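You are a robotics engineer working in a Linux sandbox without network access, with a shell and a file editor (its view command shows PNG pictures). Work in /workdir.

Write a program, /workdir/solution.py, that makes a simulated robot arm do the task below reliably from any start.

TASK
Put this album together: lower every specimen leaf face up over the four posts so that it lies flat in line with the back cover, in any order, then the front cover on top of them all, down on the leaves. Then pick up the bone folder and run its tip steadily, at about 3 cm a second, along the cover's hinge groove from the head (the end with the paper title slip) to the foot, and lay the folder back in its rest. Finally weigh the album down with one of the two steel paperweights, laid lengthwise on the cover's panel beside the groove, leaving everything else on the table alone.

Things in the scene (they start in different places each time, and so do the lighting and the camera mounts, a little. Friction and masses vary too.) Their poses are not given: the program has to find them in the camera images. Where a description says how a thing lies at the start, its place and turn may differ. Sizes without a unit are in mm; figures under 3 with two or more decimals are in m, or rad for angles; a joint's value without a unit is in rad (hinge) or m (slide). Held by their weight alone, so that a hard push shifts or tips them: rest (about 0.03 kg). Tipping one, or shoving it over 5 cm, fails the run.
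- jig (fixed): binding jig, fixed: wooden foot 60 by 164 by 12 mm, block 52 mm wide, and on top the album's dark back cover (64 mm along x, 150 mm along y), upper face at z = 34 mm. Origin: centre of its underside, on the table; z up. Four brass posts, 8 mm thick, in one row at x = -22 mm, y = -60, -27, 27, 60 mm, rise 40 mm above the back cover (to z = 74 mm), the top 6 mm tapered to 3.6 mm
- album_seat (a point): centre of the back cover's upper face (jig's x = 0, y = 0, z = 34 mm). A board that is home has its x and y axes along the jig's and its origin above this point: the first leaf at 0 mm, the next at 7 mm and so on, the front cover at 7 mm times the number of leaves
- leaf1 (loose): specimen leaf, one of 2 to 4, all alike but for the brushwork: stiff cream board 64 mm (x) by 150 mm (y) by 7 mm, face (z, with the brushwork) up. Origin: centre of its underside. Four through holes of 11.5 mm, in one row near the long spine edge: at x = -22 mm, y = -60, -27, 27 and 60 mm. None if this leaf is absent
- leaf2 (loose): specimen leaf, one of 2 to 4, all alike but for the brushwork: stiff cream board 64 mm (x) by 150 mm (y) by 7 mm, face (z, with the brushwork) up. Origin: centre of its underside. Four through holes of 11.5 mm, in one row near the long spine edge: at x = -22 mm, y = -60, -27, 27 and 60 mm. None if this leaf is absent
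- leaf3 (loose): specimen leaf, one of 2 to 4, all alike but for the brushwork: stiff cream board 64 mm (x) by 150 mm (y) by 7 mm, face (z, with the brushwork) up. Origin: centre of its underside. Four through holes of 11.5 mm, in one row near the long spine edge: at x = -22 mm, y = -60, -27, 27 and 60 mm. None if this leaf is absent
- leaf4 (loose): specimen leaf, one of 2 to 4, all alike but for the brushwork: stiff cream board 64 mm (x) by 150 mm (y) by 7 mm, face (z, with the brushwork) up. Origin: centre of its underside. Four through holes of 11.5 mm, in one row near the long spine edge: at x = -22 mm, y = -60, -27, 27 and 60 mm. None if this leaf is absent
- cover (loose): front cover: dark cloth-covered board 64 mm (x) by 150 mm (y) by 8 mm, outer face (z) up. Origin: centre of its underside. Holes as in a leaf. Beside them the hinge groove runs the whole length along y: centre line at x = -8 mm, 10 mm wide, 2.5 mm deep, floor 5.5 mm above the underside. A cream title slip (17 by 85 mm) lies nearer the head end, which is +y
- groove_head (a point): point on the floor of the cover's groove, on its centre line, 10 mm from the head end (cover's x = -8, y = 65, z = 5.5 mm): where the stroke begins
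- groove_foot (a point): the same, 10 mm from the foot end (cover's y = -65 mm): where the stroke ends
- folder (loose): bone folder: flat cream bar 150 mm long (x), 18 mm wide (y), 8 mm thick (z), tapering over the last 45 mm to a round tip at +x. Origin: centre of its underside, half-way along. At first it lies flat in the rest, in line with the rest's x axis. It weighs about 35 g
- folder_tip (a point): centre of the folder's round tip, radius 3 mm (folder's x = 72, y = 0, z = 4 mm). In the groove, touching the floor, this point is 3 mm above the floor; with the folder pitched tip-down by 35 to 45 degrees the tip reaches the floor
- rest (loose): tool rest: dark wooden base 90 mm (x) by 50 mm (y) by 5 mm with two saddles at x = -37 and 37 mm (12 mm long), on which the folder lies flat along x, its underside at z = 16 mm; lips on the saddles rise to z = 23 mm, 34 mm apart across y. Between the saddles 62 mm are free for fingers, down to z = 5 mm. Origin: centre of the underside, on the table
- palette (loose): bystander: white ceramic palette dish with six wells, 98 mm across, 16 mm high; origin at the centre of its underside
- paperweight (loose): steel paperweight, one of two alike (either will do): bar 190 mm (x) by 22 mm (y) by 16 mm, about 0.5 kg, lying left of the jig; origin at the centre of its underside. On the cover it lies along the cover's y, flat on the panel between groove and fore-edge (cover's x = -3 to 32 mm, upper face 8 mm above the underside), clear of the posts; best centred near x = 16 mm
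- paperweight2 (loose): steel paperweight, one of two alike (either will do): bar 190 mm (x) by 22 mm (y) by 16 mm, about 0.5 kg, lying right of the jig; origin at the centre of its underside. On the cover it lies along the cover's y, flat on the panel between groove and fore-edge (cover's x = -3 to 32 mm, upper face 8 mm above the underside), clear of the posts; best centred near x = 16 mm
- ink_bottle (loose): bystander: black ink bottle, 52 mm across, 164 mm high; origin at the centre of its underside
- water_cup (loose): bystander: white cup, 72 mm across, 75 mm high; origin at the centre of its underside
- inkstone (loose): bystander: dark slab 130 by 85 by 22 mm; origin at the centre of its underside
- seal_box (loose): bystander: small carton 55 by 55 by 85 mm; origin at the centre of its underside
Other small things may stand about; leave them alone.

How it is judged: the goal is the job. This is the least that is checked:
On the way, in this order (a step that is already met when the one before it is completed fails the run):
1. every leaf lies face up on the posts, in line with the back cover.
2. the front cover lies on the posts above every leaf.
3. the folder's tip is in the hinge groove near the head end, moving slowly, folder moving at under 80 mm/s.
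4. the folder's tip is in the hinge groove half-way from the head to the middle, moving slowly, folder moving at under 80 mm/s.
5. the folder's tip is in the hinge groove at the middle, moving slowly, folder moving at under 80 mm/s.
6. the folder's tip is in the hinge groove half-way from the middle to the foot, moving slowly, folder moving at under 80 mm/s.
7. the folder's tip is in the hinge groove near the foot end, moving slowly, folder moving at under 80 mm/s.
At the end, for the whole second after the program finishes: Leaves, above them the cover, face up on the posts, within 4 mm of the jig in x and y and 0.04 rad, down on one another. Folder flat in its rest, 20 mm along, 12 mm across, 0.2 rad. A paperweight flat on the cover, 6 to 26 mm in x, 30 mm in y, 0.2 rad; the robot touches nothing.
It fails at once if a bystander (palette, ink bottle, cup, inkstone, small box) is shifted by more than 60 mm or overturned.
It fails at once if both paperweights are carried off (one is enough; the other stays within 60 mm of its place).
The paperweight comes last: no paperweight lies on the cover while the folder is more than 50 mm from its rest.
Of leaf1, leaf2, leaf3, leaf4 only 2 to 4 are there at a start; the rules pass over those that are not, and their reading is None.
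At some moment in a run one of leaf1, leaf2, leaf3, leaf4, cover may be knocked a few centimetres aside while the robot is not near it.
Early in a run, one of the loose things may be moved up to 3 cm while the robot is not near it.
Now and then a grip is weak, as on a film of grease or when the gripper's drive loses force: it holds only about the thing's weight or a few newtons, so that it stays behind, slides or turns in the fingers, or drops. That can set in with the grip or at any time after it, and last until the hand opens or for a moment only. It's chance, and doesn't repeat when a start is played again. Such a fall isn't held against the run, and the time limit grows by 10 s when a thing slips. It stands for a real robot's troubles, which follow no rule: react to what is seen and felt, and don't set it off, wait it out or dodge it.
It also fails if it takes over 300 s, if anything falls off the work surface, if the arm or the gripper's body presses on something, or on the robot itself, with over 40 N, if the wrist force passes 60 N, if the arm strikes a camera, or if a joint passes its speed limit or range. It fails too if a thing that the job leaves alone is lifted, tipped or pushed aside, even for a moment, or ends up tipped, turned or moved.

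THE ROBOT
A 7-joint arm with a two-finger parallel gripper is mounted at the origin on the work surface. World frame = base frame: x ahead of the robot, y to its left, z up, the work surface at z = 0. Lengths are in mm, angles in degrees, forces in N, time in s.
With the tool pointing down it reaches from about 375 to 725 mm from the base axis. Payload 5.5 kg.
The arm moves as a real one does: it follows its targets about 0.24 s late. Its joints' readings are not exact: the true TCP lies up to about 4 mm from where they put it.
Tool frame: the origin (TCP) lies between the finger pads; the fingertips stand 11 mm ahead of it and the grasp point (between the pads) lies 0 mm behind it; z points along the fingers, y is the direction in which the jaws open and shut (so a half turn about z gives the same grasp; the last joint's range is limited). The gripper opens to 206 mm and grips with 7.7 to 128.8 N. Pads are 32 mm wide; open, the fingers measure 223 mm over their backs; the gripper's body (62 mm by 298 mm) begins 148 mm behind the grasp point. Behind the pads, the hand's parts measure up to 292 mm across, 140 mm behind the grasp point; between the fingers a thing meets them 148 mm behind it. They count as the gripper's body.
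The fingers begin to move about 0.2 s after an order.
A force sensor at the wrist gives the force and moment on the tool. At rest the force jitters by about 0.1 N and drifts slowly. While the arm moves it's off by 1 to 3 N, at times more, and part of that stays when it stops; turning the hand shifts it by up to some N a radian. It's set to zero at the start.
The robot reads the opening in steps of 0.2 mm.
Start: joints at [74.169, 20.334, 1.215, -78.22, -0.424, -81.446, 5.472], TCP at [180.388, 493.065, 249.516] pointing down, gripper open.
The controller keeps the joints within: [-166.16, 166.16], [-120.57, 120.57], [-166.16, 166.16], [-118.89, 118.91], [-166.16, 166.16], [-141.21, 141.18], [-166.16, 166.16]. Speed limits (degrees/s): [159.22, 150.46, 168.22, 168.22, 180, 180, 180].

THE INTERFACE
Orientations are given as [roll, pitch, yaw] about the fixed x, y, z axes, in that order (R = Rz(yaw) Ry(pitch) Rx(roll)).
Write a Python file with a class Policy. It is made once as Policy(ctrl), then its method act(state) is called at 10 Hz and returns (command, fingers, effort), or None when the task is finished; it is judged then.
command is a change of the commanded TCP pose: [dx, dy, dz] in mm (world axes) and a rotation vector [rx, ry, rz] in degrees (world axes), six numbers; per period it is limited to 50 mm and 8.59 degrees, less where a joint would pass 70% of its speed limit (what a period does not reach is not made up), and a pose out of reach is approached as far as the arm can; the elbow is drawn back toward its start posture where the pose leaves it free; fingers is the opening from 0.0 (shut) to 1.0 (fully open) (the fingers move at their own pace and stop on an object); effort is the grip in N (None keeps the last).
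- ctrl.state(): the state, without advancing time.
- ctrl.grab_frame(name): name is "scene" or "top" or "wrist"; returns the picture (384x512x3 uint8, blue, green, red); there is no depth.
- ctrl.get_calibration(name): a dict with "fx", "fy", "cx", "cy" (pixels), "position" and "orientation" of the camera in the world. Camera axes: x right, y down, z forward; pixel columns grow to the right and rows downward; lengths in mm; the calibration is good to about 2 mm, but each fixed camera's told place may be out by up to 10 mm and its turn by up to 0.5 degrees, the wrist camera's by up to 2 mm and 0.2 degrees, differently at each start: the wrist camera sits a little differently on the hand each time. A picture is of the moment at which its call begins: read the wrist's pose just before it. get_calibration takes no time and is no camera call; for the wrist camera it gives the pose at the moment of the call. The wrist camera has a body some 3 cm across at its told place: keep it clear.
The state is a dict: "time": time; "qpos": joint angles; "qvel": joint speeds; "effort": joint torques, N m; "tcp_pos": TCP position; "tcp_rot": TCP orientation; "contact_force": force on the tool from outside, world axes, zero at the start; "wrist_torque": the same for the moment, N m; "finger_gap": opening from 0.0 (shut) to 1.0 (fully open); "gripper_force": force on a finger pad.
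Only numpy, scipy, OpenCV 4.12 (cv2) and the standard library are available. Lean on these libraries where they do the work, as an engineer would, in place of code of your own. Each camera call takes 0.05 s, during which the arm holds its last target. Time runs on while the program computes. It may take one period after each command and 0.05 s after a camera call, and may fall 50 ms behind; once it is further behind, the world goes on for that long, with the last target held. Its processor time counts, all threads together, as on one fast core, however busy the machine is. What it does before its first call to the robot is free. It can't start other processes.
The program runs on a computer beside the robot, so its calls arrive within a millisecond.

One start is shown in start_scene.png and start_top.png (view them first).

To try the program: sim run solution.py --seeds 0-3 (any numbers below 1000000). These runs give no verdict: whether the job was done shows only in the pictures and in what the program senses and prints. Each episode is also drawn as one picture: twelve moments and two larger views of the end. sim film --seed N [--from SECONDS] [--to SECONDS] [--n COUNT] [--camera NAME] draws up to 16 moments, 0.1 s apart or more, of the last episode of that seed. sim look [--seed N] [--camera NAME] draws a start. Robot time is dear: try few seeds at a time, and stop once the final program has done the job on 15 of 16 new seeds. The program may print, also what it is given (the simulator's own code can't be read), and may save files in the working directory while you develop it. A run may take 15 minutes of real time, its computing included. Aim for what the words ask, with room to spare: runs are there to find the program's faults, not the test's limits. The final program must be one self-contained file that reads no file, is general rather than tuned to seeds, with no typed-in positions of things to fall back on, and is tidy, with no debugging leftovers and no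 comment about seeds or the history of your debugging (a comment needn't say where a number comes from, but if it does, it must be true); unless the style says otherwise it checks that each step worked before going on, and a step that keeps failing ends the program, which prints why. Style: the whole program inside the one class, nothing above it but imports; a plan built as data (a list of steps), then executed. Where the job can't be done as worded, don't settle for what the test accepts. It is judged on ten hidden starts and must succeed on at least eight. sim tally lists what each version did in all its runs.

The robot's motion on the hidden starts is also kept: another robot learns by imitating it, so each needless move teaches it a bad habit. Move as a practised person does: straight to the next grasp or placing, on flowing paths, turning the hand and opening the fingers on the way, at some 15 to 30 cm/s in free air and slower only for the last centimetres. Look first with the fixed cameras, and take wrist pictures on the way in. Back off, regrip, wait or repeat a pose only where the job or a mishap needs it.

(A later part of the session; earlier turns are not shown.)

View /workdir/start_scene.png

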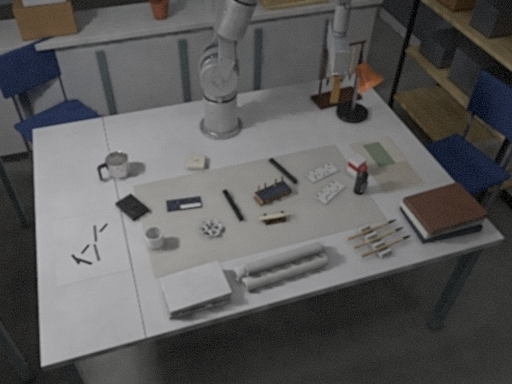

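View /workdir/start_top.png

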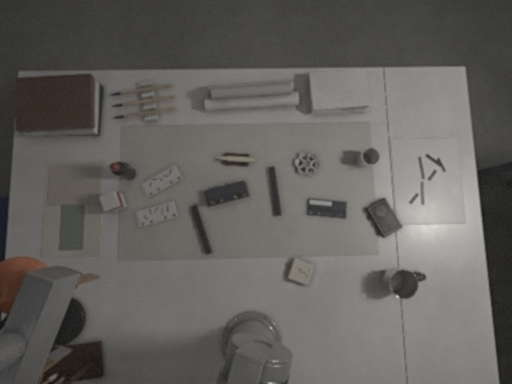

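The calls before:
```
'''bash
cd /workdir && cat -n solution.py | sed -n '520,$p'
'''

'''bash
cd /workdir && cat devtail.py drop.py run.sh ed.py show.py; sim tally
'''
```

```text
   520	            yield from self.align(6.0)
   521	            self.go_z(spot[2] + 70)
   522	            yield from self.until(lambda: not self.moves)
   523	            yield from self.lower(spot[2] + 2, 55.0, 14.0)
   524	        except self.Mishap:
   525	            self.halt()
   526	        self.held = None
   527	
   528	    def hunt(self, thing, view, reach):
   529	        """Searches a wrist picture for a thing that may lie flat or lean on something."""
   530	        cover = self.only("cover")
   531	        if thing.kind == "folder":
   532	            self.hide(view, self.apply(cover.T, [(x, y, 8) for x in (8, 31) for y in (-19, 73)]))
   533	
   534	        def candidates(z, roll=0.0, pitch=0.0):
   535	            plane = self.pose(*view.tool[:2, 3], z, roll, pitch)
   536	            return [T for _, T in self.search(view, thing.kind, plane, (reach, reach), range(0, 360, 5), 3.0, 3)]
   537	
   538	        def lying():
   539	            straight_down = self.pose(*thing.T[:2, 3], self.support_under(thing, thing.T), yaw=self.yaw_of(thing.T))
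   540	            yield straight_down, self.FREE if thing.along else self.FLAT
   541	            for level in {self.table_at(view.tool), self.support_under(thing, self.rest),
   542	                          self.support_under(thing, self.jig)}:
   543	                for T in candidates(level):
   544	                    if abs(self.support_under(thing, T) - level) < 4:
   545	                        for flip in (0, 180):
   546	                            yield T @ self.pose(yaw=flip), self.FREE if thing.along else self.FLAT
   547	
   548	        def leaning():
   549	            if thing.along:
   550	                tilts = [(a * np.cos(b), a * np.sin(b)) for a in (16, 32) for b in np.arange(8) * np.pi / 4]
   551	                for plane in [(z,) for z in (20, 45, 70)] + [(z, *t) for z in (15, 50) for t in tilts]:
   552	                    yield from ((T, self.FREE) for T in candidates(*plane))
   553	                return
   554	            # A bar's height and slope look alike, so one end is taken to be on the table.
   555	            for T in candidates(15.0) + candidates(45.0):
   556	                for pitch in np.r_[-48:49:4]:
   557	                    z = self.table_at(T) + thing.size[0] / 2 * abs(np.sin(np.radians(pitch)))
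   558	                    place = view.T[:3, 3] + (T[:3, 3] - view.T[:3, 3]) * (z - view.T[2, 3]) / (T[2, 3] - view.T[2, 3])
   559	                    for shift, flip in ((-12, 0), (12, 0), (-12, 180), (12, 180)):
   560	                        start = self.pose(*place, yaw=self.yaw_of(T) + flip) @ self.pose(shift, pitch=pitch)
   561	                        yield start, self.FLAT
   562	
   563	        best, score = None, 0.0
   564	        for guesses, least in ((lying, 0.6), (leaning, 0.7)):
   565	            for guess, sigma in guesses():
   566	                T, quality = self.fit_thing(thing, view, guess, sigma, (12, 8, 5, 3, 2.5), 0.8)
   567	                if quality > max(score, least) and self.can_lie_so(thing, T):
   568	                    best, score = T, quality
   569	            if score > 0.8:
   570	                break
   571	        if best is not None:
   572	            thing.flat = self.tilt_of(best) < 3
   573	            thing.T = self.pose(*best[:3, 3], yaw=self.yaw_of(best)) if thing.flat else best
   574	        return best is not None
   575	
   576	    def support_under(self, thing, T):
   577	        """The height of the album, the saddles or the table under a pose."""
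   578	        cover = self.only("cover")
   579	        if (abs(self.apply(np.linalg.inv(self.jig), T[:3, 3])[:2]) < (32, 75)).all():
   580	            return self.seat_of(cover)[2, 3] + cover.done * cover.size[2]
   581	        on_rest = (abs(self.apply(np.linalg.inv(self.rest), T[:3, 3])[:2]) < (37, 15)).all()
   582	        return self.table_at(T) + on_rest * self.SADDLE
   583	
   584	    def can_lie_so(self, thing, T):
   585	        """Whether a pose neither floats, nor cuts the table or the album, nor is another thing's."""
   586	        outline = self.apply(T, self.models[thing.kind][:, :3] * [1, 1, 0])
   587	        lowest = outline[:, 2].min() - self.table_at(T)
   588	        at_jig = np.linalg.norm(T[:2, 3] - self.jig[:2, 3]) < 110
   589	        in_album = self.inside(outline, self.jig, (28, 71), self.support_under(thing, self.jig) - 6)
   590	        return (-7 < lowest < (self.POST_TOP + 6 if at_jig else 28)
   591	                and not in_album and not self.belongs_to_another(thing, T))
   592	
   593	    def inside(self, points, T, half, top):
   594	        """Whether any point is within a footprint about a pose and below a height."""
   595	        local = self.apply(np.linalg.inv(T), points)
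   596	        return ((abs(local[:, :2]) < half).all(1) & (points[:, 2] < top)).any()
   597	
   598	    def freedom(self, thing):
   599	        """A leaning board can be measured in full, a leaning bar only within its plane."""
   600	        return self.FREE if thing.along and not thing.flat else self.FLAT
   601	
   602	    def belongs_to_another(self, thing, T):
   603	        return any(t is not thing and t.kind == thing.kind and abs(t.T[2, 3] - T[2, 3]) < 4.5
   604	                   and np.linalg.norm(t.T[:2, 3] - T[:2, 3]) < 25 for t in self.things)
   605	
   606	    # ---------------------------------------------------------------- motion
   607	
   608	    def go(self, target, axes=ALL, speed=SPEED, steady=False):
   609	        """Adds a stroke that takes the goal to the target along the given axes."""
   610	        delta = np.zeros(6)
   611	        delta[axes] = (target - self.goal)[axes]
   612	        distance, angle = np.linalg.norm(delta[:3]), np.linalg.norm(delta[3:])
   613	        if distance + angle < 1e-3:
   614	            return
   615	        if steady:
   616	            shares = np.convolve(np.ones(max(1, round(10 * distance / speed))), [1, 1])
   617	        else:
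   618	            seconds = max(np.pi / 2 * max(distance / speed, angle / self.TURN_RATE),
   619	                          np.pi * np.sqrt(distance / 2 / self.ACCELERATION), 0.25)
   620	            shares = np.diff(-np.cos(np.linspace(0, np.pi, int(np.ceil(10 * seconds)) + 1)))
   621	        self.moves.append(list(np.outer(shares / shares.sum(), delta)))
   622	        self.goal += delta
   623	
   624	    def go_z(self, z, speed=SPEED, steady=False):
   625	        self.go(np.full(6, z), self.UP, speed, steady)
   626	
   627	    def nudge(self, shift):
   628	        self.command[:3] += shift
   629	        self.goal[:3] += shift
   630	
   631	    def halt(self, press=None):
   632	        """Drops all running strokes; with `press`, aims that far below where the hand is."""
   633	        self.moves, self.goal = [], self.command.copy()
   634	        if press is not None:
   635	            self.nudge([0, 0, self.state["tcp_pos"][2] - press - self.command[2]])
   636	
   637	    def advance(self):
   638	        """This period's share of all running strokes, as a command."""
   639	        for move in self.moves:
   640	            self.command += move.pop(0)
   641	        self.moves = [move for move in self.moves if move]
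   642	        target = self.command.copy()
   643	        target[:2] *= max(1.0, self.NEAREST / np.linalg.norm(target[:2]))
   644	        change = target - self.sent
   645	        change /= max(1.0, np.linalg.norm(change[:3]) / 45, np.linalg.norm(change[3:]) / 8)
   646	        turn = self.pose(*self.sent + change)[:3, :3] @ self.pose(*self.sent)[:3, :3].T
   647	        self.sent += change
   648	        return np.r_[change[:3], Rotation.from_matrix(turn).as_rotvec(degrees=True)]
   649	
   650	    def tick(self):
   651	        """Lets one period pass, watching the wrist force and the grip."""
   652	        yield
   653	        if np.linalg.norm(self.state["contact_force"]) > self.MOST_FORCE and not self.easing:
   654	            self.halt(-5.0)
   655	            self.easing = True
   656	            raise self.Mishap("the hand pressed too hard")
   657	        self.easing &= np.linalg.norm(self.state["contact_force"]) > self.MOST_FORCE / 2
   658	        thing = self.held
   659	        if thing is not None and self.gap() < thing.size[1] - 5:
   660	            self.held = None
   661	            lost_at = self.tool() @ thing.in_hand
   662	            thing.stayed = thing.flat and np.linalg.norm(lost_at[:3, 3] - thing.T[:3, 3]) < 40
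   663	            if not thing.stayed:
   664	                thing.T = lost_at
   665	            raise self.Mishap("it slipped out of the fingers")
   666	
   667	    def until(self, condition, seconds=8.0):
   668	        for _ in range(round(10 * seconds)):
   669	            if condition():
   670	                return
   671	            yield from self.tick()
   672	
   673	    def align(self, tolerance, axes=ACROSS):
   674	        """Waits for the hand to reach its goal, making up for what the controller cut short."""
   675	        def there():
   676	            return abs(self.target_of(self.tool()) - self.goal)[axes].max() < tolerance
   677	
   678	        for _ in range(3):
   679	            yield from self.until(lambda: there() or not self.moves)
   680	            yield from self.until(there, 0.9)
   681	            if there():
   682	                return
   683	            goal = self.goal.copy()
   684	            self.sent = self.target_of(self.tool())
   685	            self.command, self.goal = self.sent.copy(), self.sent.copy()
   686	            self.go(goal)
   687	        raise self.Mishap("the arm does not reach its target")
   688	
   689	    def lower(self, z, speed, limit=6.0):
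   690	        """Lowers the hand until it is at z or meets something; returns the height left."""
   691	        free = np.median(self.forces)
   692	        self.go_z(z, speed)
   693	        waited = 0
   694	        while waited < 6 and (self.moves or self.state["tcp_pos"][2] > z + 1.5):
   695	            waited += not self.moves
   696	            yield from self.tick()
   697	            if self.forces[-1] - free > limit:
   698	                self.halt(-0.3)
   699	                break
   700	        return self.state["tcp_pos"][2] - z
   701	
   702	    def tool(self):
   703	        return self.pose(*self.state["tcp_pos"], *self.state["tcp_rot"])
   704	
   705	    def gap(self):
   706	        return self.state["finger_gap"] * self.OPENING
   707	
   708	    def to_go(self):
   709	        return np.linalg.norm((self.goal - self.command)[:2])
   710	
   711	    def off_by(self):
   712	        return np.linalg.norm(self.goal[:2] - self.state["tcp_pos"][:2])
   713	
   714	    def turned_by(self):
   715	        return np.linalg.norm((self.goal - self.target_of(self.tool()))[3:])
   716	
   717	    # -------------------------------------------------------- finding things
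   718	
   719	    def survey(self):
   720	        """Finds everything in the top camera's picture."""
   721	        view = self.look("top")
   722	        taken = []
   723	
   724	        def claim(kind, count, least):
   725	            found = []
   726	            for T in self.survey_for(view, kind, count + 2):
   727	                if len(found) < count and all(np.linalg.norm(T[:2, 3] - p) > 50 for p in taken):
   728	                    found.append(T)
   729	                    taken.append(T[:2, 3])
   730	            if len(found) < least:
   731	                raise self.Mishap(f"the top camera shows no {kind}")
   732	            return found
   733	
   734	        found = {kind: claim(kind, count, least) for kind, count, least in
   735	                 (("cover", 1, 1), ("weight", 2, 1), ("folder in rest", 1, 1), ("jig", 1, 1), ("leaf", 4, 2))}
   736	        self.jig = found.pop("jig")[0]
   737	        found["folder"] = found.pop("folder in rest")
   738	        self.rest = found["folder"][0] @ self.pose(z=-self.SADDLE)
   739	        for kind, poses in found.items():
   740	            for T in poses:
   741	                self.things.append(SimpleNamespace(
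   742	                    name=len(self.things), kind=kind, T=T, flat=True, done=False, stayed=False,
   743	                    failures=0, in_hand=None, model=self.models[kind], **self.KINDS[kind]))
   744	        self.bottle = self.find_bottle(view)
   745	
   746	    def survey_for(self, view, kind, count):
   747	        """Likely poses of a kind of thing anywhere in the arm's range, best first."""
   748	        plane = self.pose(500, 0, self.SADDLE if kind == "folder in rest" else 0)
   749	        yaws = range(0, 180 if kind == "weight" else 360, 5)
   750	        found = [(score, self.fit(self.channel(view, kind), view, self.models[kind], T, self.FLAT, (2, 1.5))[0])
   751	                 for score, T in self.search(view, kind, plane, (290, 540), yaws, 4.0, count)]
   752	        if kind != "leaf":
   753	            return [T for score, T in found if score > 0.35]
   754	        # A leaf can be as pale as the table, so rows of holes are tried as well.
   755	        found = [(self.leafiness(view, T) + 0.15 * (score > 0.44), T) for score, T in found]
   756	        for _, row in self.search(view, "holes", plane, (290, 540), range(0, 180, 3), 3.0, 40):
   757	            row, _ = self.fit(view.grey, view, self.models["holes"], row, self.FLAT, (1.5, 1.5))
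   758	            for yaw in (0, 180):
   759	                T = row @ self.pose(yaw=yaw) @ self.pose(22)
   760	                found.append((self.leafiness(view, T), T))
   761	        return [T for score, T in sorted(found, key=lambda f: -f[0]) if score > 0.82]
   762	
   763	    def leafiness(self, view, T):
   764	        """How well a pose shows a blank face with four dark dots, and brushwork beside them."""
   765	        x, y = np.meshgrid(np.arange(-44.0, 45, 2), np.arange(-86.0, 87, 2))
   766	        uv = self.project(view, self.apply(T, np.dstack([x, y, np.full_like(x, self.LEAF)])))
   767	        marks = cv2.morphologyEx(np.log(self.sample(view.grey, uv) + 10), cv2.MORPH_BLACKHAT,
   768	                                 cv2.getStructuringElement(cv2.MORPH_ELLIPSE, (11, 11)))
   769	        dots = sum(np.exp(-0.5 * ((x + 22) ** 2 + (y - hole) ** 2) / 4.5 ** 2) for hole in self.HOLES)
   770	        blank = (abs(x) < 27) & (abs(y) < 69) & ((x < -9) | (abs(y) > 63))
   771	        brushed = marks[(x > 0) & (x < 25) & (abs(y) < 55)].std()
   772	        return np.corrcoef(marks[blank], dots[blank])[0, 1] * min(1.0, brushed / 0.03)
   773	
   774	    def find_bottle(self, view):
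   775	        """The top of the ink bottle, the one thing the hand's body can meet: red above black."""
   776	        blue, green, red = cv2.split(cv2.GaussianBlur(view.picture, (0, 0), 1))
   777	        _, _, stats, centres = cv2.connectedComponentsWithStats(
   778	            (red - np.maximum(blue, green) > 0.14 * red + 4).astype(np.uint8))
< truncated lines 260-327 >
...c_[x[edges], y[edges], gx / size, gy / size][::5]
   847	        if len(rows) < 10:
   848	            raise self.Mishap("it lies face down")
   849	        model = np.zeros((len(rows), 8))
   850	        model[:, [0, 1, 3, 4]], model[:, 2], model[:, 6] = rows, self.LEAF, 1
   851	        return model
   852	
   853	    def calibrate(self, view):
   854	        """Notes how far the wrist camera is from its told place, going by the orange fingers."""
   855	        if view.gap < 80 or abs(view.gap - self.opening) > 0.5:
   856	            return
   857	        edges = []
   858	        for side in (1, -1):
   859	            inner, outer = side * (view.gap / 2 + 2.15), side * (view.gap / 2 + 7.35)
   860	            a, b, c, d = np.c_[[(-11, inner), (30, inner), (30, outer + side * 2.7), (-11, outer)], [15.4] * 4]
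   861	            edges += [self.line(a, b, -side, step=2), self.line(c, d, -side, step=2),
   862	                      self.line(d, a, -side, step=0.7)[2:-2]]
   863	        whole = SimpleNamespace(**{**vars(view), "free": np.ones_like(view.free)})
   864	        T, quality = self.fit(view.tint, whole, np.vstack(edges),
   865	                              view.tool @ self.pose(pitch=90), (3, 3, 3, 0.01, 0.01, 0.01), (4, 2.5))
   866	        if quality > 0.85:
   867	            self.camera_fixes.append(view.fix - self.apply(np.linalg.inv(view.tool), T[:3, 3]))
   868	            fix = np.median(self.camera_fixes, 0)
   869	            view.T[:3, 3] += view.tool[:3, :3] @ (fix - view.fix)
   870	            view.fix = fix
   871	
   872	    # ---------------------------------------------------------------- vision
   873	
   874	    def look(self, camera="wrist", hide_held=True):
   875	        """A picture with its geometry; `free` marks the pixels that the hand does not hide."""
   876	        state = self.ctrl.state()
   877	        told = self.ctrl.get_calibration(camera)
   878	        picture = self.ctrl.grab_frame(camera).astype(np.float32)
   879	        soft = cv2.GaussianBlur(picture, (0, 0), 0.8)
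   880	        grey = cv2.cvtColor(soft, cv2.COLOR_BGR2GRAY)
   881	        view = SimpleNamespace(
   882	            T=self.pose(*told["position"], *told["orientation"]),
   883	            focal=np.array([told["fx"], told["fy"]]), centre=np.array([told["cx"], told["cy"]]),
   884	            picture=picture, grey=grey, tint=1.5 * (soft[..., 2] - soft[..., 0]),
   885	            free=np.pad(np.ones(np.subtract(grey.shape, 6), np.uint8), 3),
   886	            tool=self.pose(*state["tcp_pos"], *state["tcp_rot"]),
   887	            gap=state["finger_gap"] * self.OPENING,
   888	            fix=np.median(self.camera_fixes, 0) if self.camera_fixes else np.zeros(3))
   889	        if camera == "wrist":
   890	            view.T[:3, 3] += view.tool[:3, :3] @ view.fix
   891	            half = view.gap / 2
   892	            parts = [[(x, y, -148) for x in (-31, 25) for y in (-149, 149)]]
   893	            for side in (1, -1):
   894	                parts.append([(x, side * (half + y), z) for x in (-17, 17)
   895	                              for y, z in ((-1, 12), (9, 12), (-1, -140), (20, -140))])
   896	                parts.append([(x, side * (half + y), -140) for x in (-17, 29) for y in (2, 150)])
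   897	            if self.held is not None and hide_held:
   898	                parts.append(self.apply(self.held.in_hand, self.corners(self.held)))
   899	            for part in parts:
   900	                self.hide(view, self.apply(view.tool, part))
   901	        return view
   902	
   903	    def hide(self, view, corners):
   904	        uv = np.round(self.project(view, corners)).astype(np.int32)
   905	        cv2.fillConvexPoly(view.free, cv2.convexHull(uv), 0)
   906	
   907	    def edge_models(self):
   908	        """Per kind, rows of: point, outward normal, sign of the brightness step, wall below."""
   909	        folder = [self.line((-75, 8, 8), (-75, -8, 8), -1, step=1),
   910	                  self.line((75, -1, 4), (75, 1, 4), -1, step=0.25)]
   911	        steps = ((-75, 30, 9, 8), (30, 51, 6.3, 7.5), (51, 63, 4.2, 7), (63, 72, 2.7, 5))
   912	        for x0, x1, half, z in steps:
   913	            folder += [self.line((x0, -half, z), (x1, -half, z), -1),
   914	                       self.line((x1, half, z), (x0, half, z), -1)]
   915	        return {
   916	            "leaf": np.vstack([self.box(-32, 32, -75, 75, 7, -1)]
   917	                              + [self.ring(-22, y, 7, 5.75, 1) for y in self.HOLES]),
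   918	            "holes": np.vstack([self.ring(0, y, 7, 5.75, 1) for y in self.HOLES]),
   919	            "cover": np.vstack([self.box(-32, 32, -75, 75, 8, 1, 8), self.box(10.8, 27.8, -15.5, 69.5, 8.3, -1)]
   920	                               + [self.ring(-22, y, 8, 5.75, -1, 14, 8) for y in self.HOLES]),
   921	            "jig": np.vstack([self.box(-32, 32, -75, 75, self.SEAT, 1, 4)]
   922	                             + [self.ring(-22, y, self.SEAT + 0.5, 6, -1, 16) for y in self.HOLES]),
   923	            "folder": np.vstack(folder),
   924	            "folder in rest": np.vstack(folder + [self.line((-45, -25, -11), (45, -25, -11), 1, step=2),
   925	                                                  self.line((45, 25, -11), (-45, 25, -11), 1, step=2)]),
   926	            "weight": self.box(-94.7, 94.7, -11, 11, 13, 1, 9),
   927	        }
   928	
   929	    @staticmethod
   930	    def line(a, b, sign, wall=0.0, step=4.0):
   931	        a, b = np.array(a, float), np.array(b, float)
   932	        length = np.linalg.norm(b - a)
   933	        count = max(1, round(length / step))
   934	        dx, dy, _ = (b - a) / length
   935	        return np.c_[a + np.outer((np.arange(count) + 0.5) / count, b - a),
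   936	                     np.tile([dy, -dx, 0.0, sign, wall], (count, 1))]
   937	
   938	    def box(self, x0, x1, y0, y1, z, sign, wall=0.0):
   939	        corners = [(x0, y0, z), (x1, y0, z), (x1, y1, z), (x0, y1, z)]
   940	        sides = [(corners[i - 1], corners[i]) for i in range(4)]
   941	        return np.vstack([self.line(a, b, sign, wall, min(4.0, np.linalg.norm(np.subtract(a, b)) / 16))
   942	                          for a, b in sides])
   943	
   944	    @staticmethod
   945	    def ring(x, y, z, radius, sign, count=28, wall=0.0):
   946	        """A round edge; with a wall it is a hole's, and its normals point inward."""
   947	        way = -1 if wall else 1
   948	        return np.array([(x + radius * np.cos(a), y + radius * np.sin(a), z,
   949	                          way * np.cos(a), way * np.sin(a), 0, way * sign, wall)
   950	                         for a in np.arange(count) * 2 * np.pi / count])
   951	
   952	    @staticmethod
   953	    def channel(view, kind):
   954	        """Blue cloth, brass and bone stand out from shadows and the mat by their colour."""
   955	        if kind == "folder":
   956	            return 0.35 * view.grey + view.tint
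   957	        return view.grey + view.tint if kind in ("jig", "cover") else view.grey
   958	
   959	    def search(self, view, kind, plane, half, yaws, cell, count):
   960	        """Correlates a model's edge directions with the picture's over a patch of a plane."""
   961	        model = self.models[kind]
   962	        rim = int(np.linalg.norm(model[:, :2], axis=1).max() / cell) + 2
   963	        sizes = [fft.next_fast_len(2 * (int(h / cell) + rim)) for h in half]
   964	        xs, ys = (cell * (np.arange(n) - n // 2) for n in sizes)
   965	        x, y = np.meshgrid(xs, ys)
   966	        uv = self.project(view, self.apply(plane, np.dstack([x, y, np.full_like(x, np.median(model[:, 2]))])))
   967	        flat = np.log(np.maximum(self.sample(self.channel(view, kind), uv), 0) + 10)
   968	        slope = np.dstack([cv2.Sobel(flat, cv2.CV_32F, 1, 0), cv2.Sobel(flat, cv2.CV_32F, 0, 1)]) / 8
   969	        free = cv2.erode(self.sample(view.free, uv, cv2.INTER_NEAREST), np.ones((3, 3)))
   970	        slope *= (free / np.sqrt((slope ** 2).sum(2) + 0.02 ** 2))[..., None]
   971	        spectrum = fft.fft2(cv2.GaussianBlur(slope, (0, 0), 0.7).view(np.complex64)[..., 0])
   972	        points, normals = model[:, 0] + 1j * model[:, 1], (model[:, 3] + 1j * model[:, 4]) * model[:, 6]
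   973	        best, best_yaw = np.zeros(x.shape, np.float32), np.zeros(x.shape)
   974	        for yaw in yaws:
   975	            turn = np.exp(1j * np.radians(yaw))
   976	            at = np.round(points * turn / cell)
   977	            template = np.zeros_like(spectrum)
   978	            np.add.at(template, (at.imag.astype(int), at.real.astype(int)), normals * turn / len(model))
   979	            score = fft.ifft2(spectrum * fft.fft2(template).conj()).real
   980	            best_yaw[score > best] = yaw
   981	            best = np.maximum(best, score)
   982	        best[(abs(x) > half[0]) | (abs(y) > half[1])] = 0
   983	        found = []
   984	        for _ in range(count):
   985	            _, score, _, (i, j) = cv2.minMaxLoc(best)
   986	            found.append((score, plane @ self.pose(xs[i], ys[j], yaw=best_yaw[j, i])))
   987	            best[np.hypot(x - xs[i], y - ys[j]) < 50] = 0
   988	        return found
   989	
   990	    def search_near(self, view, kind, T, reach, turn):
   991	        return self.search(view, kind, T, (reach, reach), range(-turn, turn + 1, 4), 2.0, 1)[0][1]
   992	
   993	    def fit_thing(self, thing, view, T, sigma, reaches=(7, 5, 3.5, 2.5), least_seen=0.5):
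   994	        """Fits a thing's model; a lifted bar may be lighter or darker than what is behind it."""
   995	        image = self.channel(view, thing.kind)
   996	        on_album = thing.kind == "weight" and T[2, 3] > self.SEAT
   997	        if on_album or (thing is self.held and thing.kind == "folder"):
   998	            image = np.dstack([view.grey, view.tint])
   999	        between_fingers = view.gap < thing.size[1] + 14
  1000	        return self.fit(image, view, thing.model, T, sigma, reaches, 0.2 if between_fingers else least_seen)
  1001	
  1002	    def fit(self, image, view, model, T, sigma, reaches=(7, 5, 3.5, 2.5), least_seen=0.5):
  1003	        """Draws a model onto the nearest edges; returns the pose and the share that matches.
  1004	
  1005	        In an image of several channels, a step of either sign counts as an edge.
  1006	        """
  1007	        prior = 1 / np.square(np.r_[sigma[:3], np.radians(sigma[3:])])
  1008	        outward, rows, total = model[:, 3:6], np.arange(len(model)), np.zeros(6)
  1009	        for reach in reaches:
  1010	            # Where the camera sees a dark thing's wall, its outline is the wall's foot.
  1011	            points = model[:, :3].copy()
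  1012	            eye = self.apply(np.linalg.inv(T), view.T[:3, 3])
  1013	            points[:, 2] -= model[:, 7] * (((eye - points) * outward).sum(1) > 0)
  1014	            uv = self.project(view, self.apply(T, points))
  1015	            slide = np.stack([self.project(view, self.apply(T, points + e)) - uv for e in np.eye(3)], 2)
  1016	            tangent = np.einsum("nij,nj->ni", slide, np.cross([0, 0, 1], outward))
  1017	            normal = tangent[:, ::-1] * [1, -1] / (np.linalg.norm(tangent, axis=1)[:, None] + 1e-9)
  1018	            normal *= np.sign(np.einsum("ni,nij,nj->n", normal, slide, outward))[:, None]
  1019	            jacobian = np.einsum("ni,nij->nj", normal, slide)
  1020	            jacobian = np.c_[jacobian, np.cross(points, jacobian)]
  1021	
  1022	            offsets = np.arange(-reach - 1, reach + 1.1, 0.5)
  1023	            probes = uv[:, None] + offsets[:, None] * normal[:, None]
  1024	            seen = self.sample(view.free, probes, cv2.INTER_NEAREST).all(1)
  1025	            profile = self.sample(image, probes, cv2.INTER_CUBIC)
  1026	            rise = profile[:, 2:] - profile[:, :-2]
  1027	            rise = np.linalg.norm(rise, axis=2) if rise.ndim == 3 else rise * model[:, 6:7]
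  1028	            before, here, after, offsets = rise[:, :-2], rise[:, 1:-1], rise[:, 2:], offsets[2:-2]
  1029	            peaks = here * (here >= before) * (here > after)
  1030	            k = np.argmax(peaks * np.exp(-0.85 * (offsets / reach) ** 2), 1)
  1031	            a, b, c = before[rows, k], peaks[rows, k], after[rows, k]
  1032	            offset = offsets[k] + 0.25 * np.clip((a - c) / np.minimum(a - 2 * b + c, -1e-6), -1, 1)
  1033	            found = seen & (b > 2)
  1034	
  1035	            step = np.zeros(6)
  1036	            for scale in reach / np.array([1, 2, 4, 6]):
  1037	                weight = found * np.minimum(b / 8, 1) / (1 + ((offset - jacobian @ step) / scale) ** 2) ** 2
  1038	                step = np.linalg.solve(jacobian.T @ (jacobian * weight[:, None]) + np.diag(prior),
  1039	                                       jacobian.T @ (weight * offset) - prior * total)
  1040	            total += step
  1041	            T = T @ self.pose(*step[:3], *np.degrees(step[3:]))
  1042	        matched = found & (abs(offset - jacobian @ step) < 1.2)
  1043	        return T, matched.sum() / max(seen.sum(), least_seen * len(model))
  1044	
  1045	    @staticmethod
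  1046	    def project(view, points):
  1047	        local = (points - view.T[:3, 3]) @ view.T[:3, :3]
  1048	        return local[..., :2] / np.maximum(local[..., 2:], 1.0) * view.focal + view.centre
  1049	
  1050	    @staticmethod
  1051	    def sample(image, uv, how=cv2.INTER_LINEAR):
  1052	        return cv2.remap(image, uv.astype(np.float32), None, how)
  1053	
  1054	    # -------------------------------------------------------------- geometry
  1055	
  1056	    @staticmethod
  1057	    def pose(x=0.0, y=0.0, z=0.0, roll=0.0, pitch=0.0, yaw=0.0):
  1058	        T = np.eye(4)
  1059	        T[:3, :3] = Rotation.from_euler("xyz", [roll, pitch, yaw], degrees=True).as_matrix()
  1060	        T[:3, 3] = x, y, z
  1061	        return T
  1062	
  1063	    @staticmethod
  1064	    def apply(T, points):
  1065	        return np.asarray(points, float) @ T[:3, :3].T + T[:3, 3]
  1066	
  1067	    @staticmethod
  1068	    def yaw_of(T):
  1069	        return np.degrees(np.arctan2(T[1, 0], T[0, 0]))
  1070	
  1071	    @staticmethod
  1072	    def tilt_of(T):
  1073	        return np.degrees(np.arccos(min(T[2, 2], 1.0)))
  1074	
  1075	    @staticmethod
  1076	    def target_of(T):
  1077	        """A hand pose as a target, its yaw taken within half a turn of the arm's heading."""
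  1078	        roll, pitch, yaw = Rotation.from_matrix(T[:3, :3]).as_euler("xyz", degrees=True)
  1079	        heading = np.degrees(np.arctan2(T[1, 3], T[0, 3]))
  1080	        return np.r_[T[:3, 3], roll % 360, pitch, heading + (yaw - heading + 180) % 360 - 180]
  1081	
  1082	    def corners(self, thing):
  1083	        length, width, height = thing.size
  1084	        box = [(x * length / 2, y * width / 2, z) for x in (-1, 1) for y in (-1, 1) for z in (0, height)]
  1085	        return self.apply(self.pose(yaw=thing.along), box)
```

```text

import pickle, time as _t
_P=Policy
class Policy(_P):
    def __init__(s,ctrl):
        np.set_printoptions(precision=2,suppress=True,linewidth=200)
        s.log=[]; s.pics=[]; s.lines=[]; s.k=0,0,0; name='d/r%d.pkl'%int(abs(ctrl.get_calibration('top')['position'][0])*1000%1e5); print(name); s.f=open(name,'wb')
        super().__init__(ctrl)
    def say(s,*a): s.lines.append('%.1f '%s.state['time']+' '.join(map(str,a)))
    def act(s,st):
        t=_t.process_time()
        try: r=super().act(st)
        except Exception:
            import traceback; traceback.print_exc(); r=None
        s.log.append((st,s.sent.copy(),s.opening,_t.process_time()-t))
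        if s.log[-1][3]>.12: s.say('CPU %.2f'%s.log[-1][3])
        pickle.dump((s.log[s.k[0]:],s.pics[s.k[1]:],s.lines[s.k[2]:]),s.f); s.f.flush(); s.k=len(s.log),len(s.pics),len(s.lines)
        return r
    def look(s,camera='wrist',hide_held=True):
        st=s.ctrl.state(); c=s.ctrl.get_calibration(camera)
        v=super().look(camera,hide_held); s.pics.append((camera,st,c,v.picture.astype('uint8'),v.fix,[])); return v
    def fit(s,image,view,model,T,sigma,*a,**k):
        import sys
        T1,q=super().fit(image,view,model,T,sigma,*a,**k)
        f=sys._getframe(1); n=f.f_code.co_name
        if n=='fit_thing': n=f.f_back.f_code.co_name
        if n=='<listcomp>': n=f.f_back.f_back.f_code.co_name
        if n not in('survey_for','hunt','claim','calibrate'):
            s.say('   fit',n,'#%d'%(len(s.pics)-1),'q %.2f'%q,T1[:3,3],'yaw %.2f tilt %.1f'%(s.yaw_of(T1),s.tilt_of(T1)),'d',(np.linalg.inv(T)@T1)[:3,3],'rel',s.apply(np.linalg.inv(view.tool),T1[:3,3]))
            s.pics[-1][5].append((n,s.project(view,s.apply(T1,model[:,:3]))))
        if n=='calibrate': s.say('   cal q %.2f gap %.1f'%(q,view.gap),view.fix-s.apply(np.linalg.inv(view.tool),T1[:3,3]))
        return T1,q
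    def make_plan(s):
        s.say('bottle',s.bottle,'jig',s.jig[:3,3],[(t.kind,t.T[:2,3].round(),round(s.yaw_of(t.T))) for t in s.things])
        return super().make_plan()
    def pick(s,t): s.say('PICK',t.kind); yield from super().pick(t)
    def carry(s,t,*a): s.say('CARRY',t.kind); yield from super().carry(t,*a)
    def recover(s,t): s.say('RECOVER',t.kind); yield from super().recover(t); s.say('found',t.T[:3,3],s.yaw_of(t.T),s.tilt_of(t.T),t.done)
    def choose_grasp(s,t,v):
        h=super().choose_grasp(t,v); s.say('   hold',h[:3,3],'lean %.0f'%np.degrees(np.arccos(-h[2,2]))); return h
    def lower(s,z,*a):
        n=len(s.log); r=yield from super().lower(z,*a)
        F=np.array([l[0]['contact_force'] for l in s.log[n:]]+[s.state['contact_force']])
        s.say('   lower left %.1f'%r,'dF',abs(F-F[0]).max(0),'err',(s.state['tcp_pos']-s.goal[:3])); return r
    def accept(s,t,T):
        off=np.linalg.inv(s.seat_of(t))@T; r=super().accept(t,T); s.say('   accept',r,off[:3,3],'yaw %.2f tilt %.1f'%(s.yaw_of(off),s.tilt_of(off))); return r
    def tick(s):
        if s.state['time']>200: print('DEV TIMEOUT'); s.program=iter([])
        yield from super().tick()

class Policy(Policy):
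    def __init__(s,ctrl):
        super().__init__(ctrl); s.rng=np.random.default_rng(int(abs(ctrl.get_calibration('top')['position'][0])*1000)); s.dropped=set(); s.when=None; s.until_t=0
    def carry(s,t,*a):
        if t.kind not in s.dropped:
            s.dropped.add(t.kind); s.when=s.state['time']+s.rng.uniform(.7,6.5 if t.kind=='folder' else 3.0)
        yield from super().carry(t,*a)
    def act(s,st):
        r=super().act(st)
        if r is None: return r
        if s.when and st['time']>s.when-.2:
            s.when=None
            if s.held is not None: s.until_t=st['time']+.35; s.w=s.held.size[1]; print('%.1f forced drop'%st['time'],s.held.kind,st['tcp_pos'].round())
        if st['time']<s.until_t: return r[0],(s.w+4)/206,r[2]
        return r
cat solution.py devtail.py $2 > dev.py; sim run dev.py --seeds $1
class Ed:
    def __init__(s,f='solution.py'): s.f=f; s.s=open(f).read()
    def rep(s,a,b):
        assert s.s.count(a)==1,(s.s.count(a),a); s.s=s.s.replace(a,b)
    def between(s,a,b,t):
        assert s.s.count(a)==1,(s.s.count(a),a)
        i=s.s.index(a); j=s.s.index(b,i); s.s=s.s[:i]+t+s.s[j:]
    def save(s): open(s.f,'w').write(s.s)
import pickle,sys,glob,os,cv2,numpy as np
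f=sys.argv[1] if len(sys.argv)>1 and sys.argv[1]!='-' else max(glob.glob('d/r*.pkl'),key=os.path.getmtime)
from util import load; log,pics,lines=load(f)
np.set_printoptions(precision=1,suppress=True,linewidth=200)
if len(sys.argv)<3: print('\n'.join(lines))
elif sys.argv[2]=='log':
    for st,c,o,cpu in log:
        if float(sys.argv[3])<=st['time']<=float(sys.argv[4]): print('%.2f'%st['time'],c,st['tcp_pos']-c[:3],st['contact_force'],'%.0f %.1f %.1f'%(o,st['finger_gap']*206,st['gripper_force']),(st['wrist_torque']*100).round(1))
else:
    ims=[]
    for i in map(int,sys.argv[2:]):
        cam,st,c,im,fix,fits=pics[i]; im=cv2.resize((im*1.2).clip(0,255).astype('uint8'),None,fx=1.25,fy=1.25,interpolation=cv2.INTER_CUBIC)
        for n,uv in fits[-1:]:
            for p in uv: cv2.circle(im,tuple(np.round((p+.5)*1.25-.5).astype(int)),0,(0,0,255))
        cv2.putText(im,'#%d %.1f %s'%(i,st['time'],fits[-1][0] if fits else ''),(0,20),0,.7,(0,0,255)); ims.append(im)
    while len(ims)%3: ims.append(ims[0]*0)
    cv2.imwrite('m.png',np.vstack([np.hstack(ims[i:i+3]) for i in range(0,len(ims),3)]))
version 1, probe.py: 1 runs, on seeds 0; peak wrist force 0 N, highest fall 0 mm, largest shift of a thing to be left alone 0 mm
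version 2, probe.py: 1 runs, on seeds 0; peak wrist force 35 N, highest fall 2 mm, largest shift of a thing to be left alone 0 mm
version 3, dev.py: 1 runs, on seeds 0; peak wrist force 60 N, highest fall 0 mm, largest shift of a thing to be left alone 0 mm
version 4, dev.py: 1 runs, on seeds 2; peak wrist force 30 N, highest fall 0 mm, largest shift of a thing to be left alone 0 mm
version 5, dev.py: 5 runs, on seeds 3-7; peak wrist force 27 N, highest fall 0 mm, largest shift of a thing to be left alone 0 mm
version 6, dev.py: 4 runs, on seeds 0,3,7,15; peak wrist force 32 N, highest fall 2 mm, largest shift of a thing to be left alone 0 mm
version 7, dev.py: 4 runs, on seeds 20-23; peak wrist force 78 N, highest fall 1 mm, largest shift of a thing to be left alone 0 mm
version 8, dev.py: 4 runs, on seeds 20-21,24-25; peak wrist force 22 N, highest fall 7 mm, largest shift of a thing to be left alone 0 mm
version 9, dev.py: 4 runs, on seeds 30-33; peak wrist force 67 N, highest fall 78 mm, largest shift of a thing to be left alone 0 mm
The program as it stands hasn't run.
```

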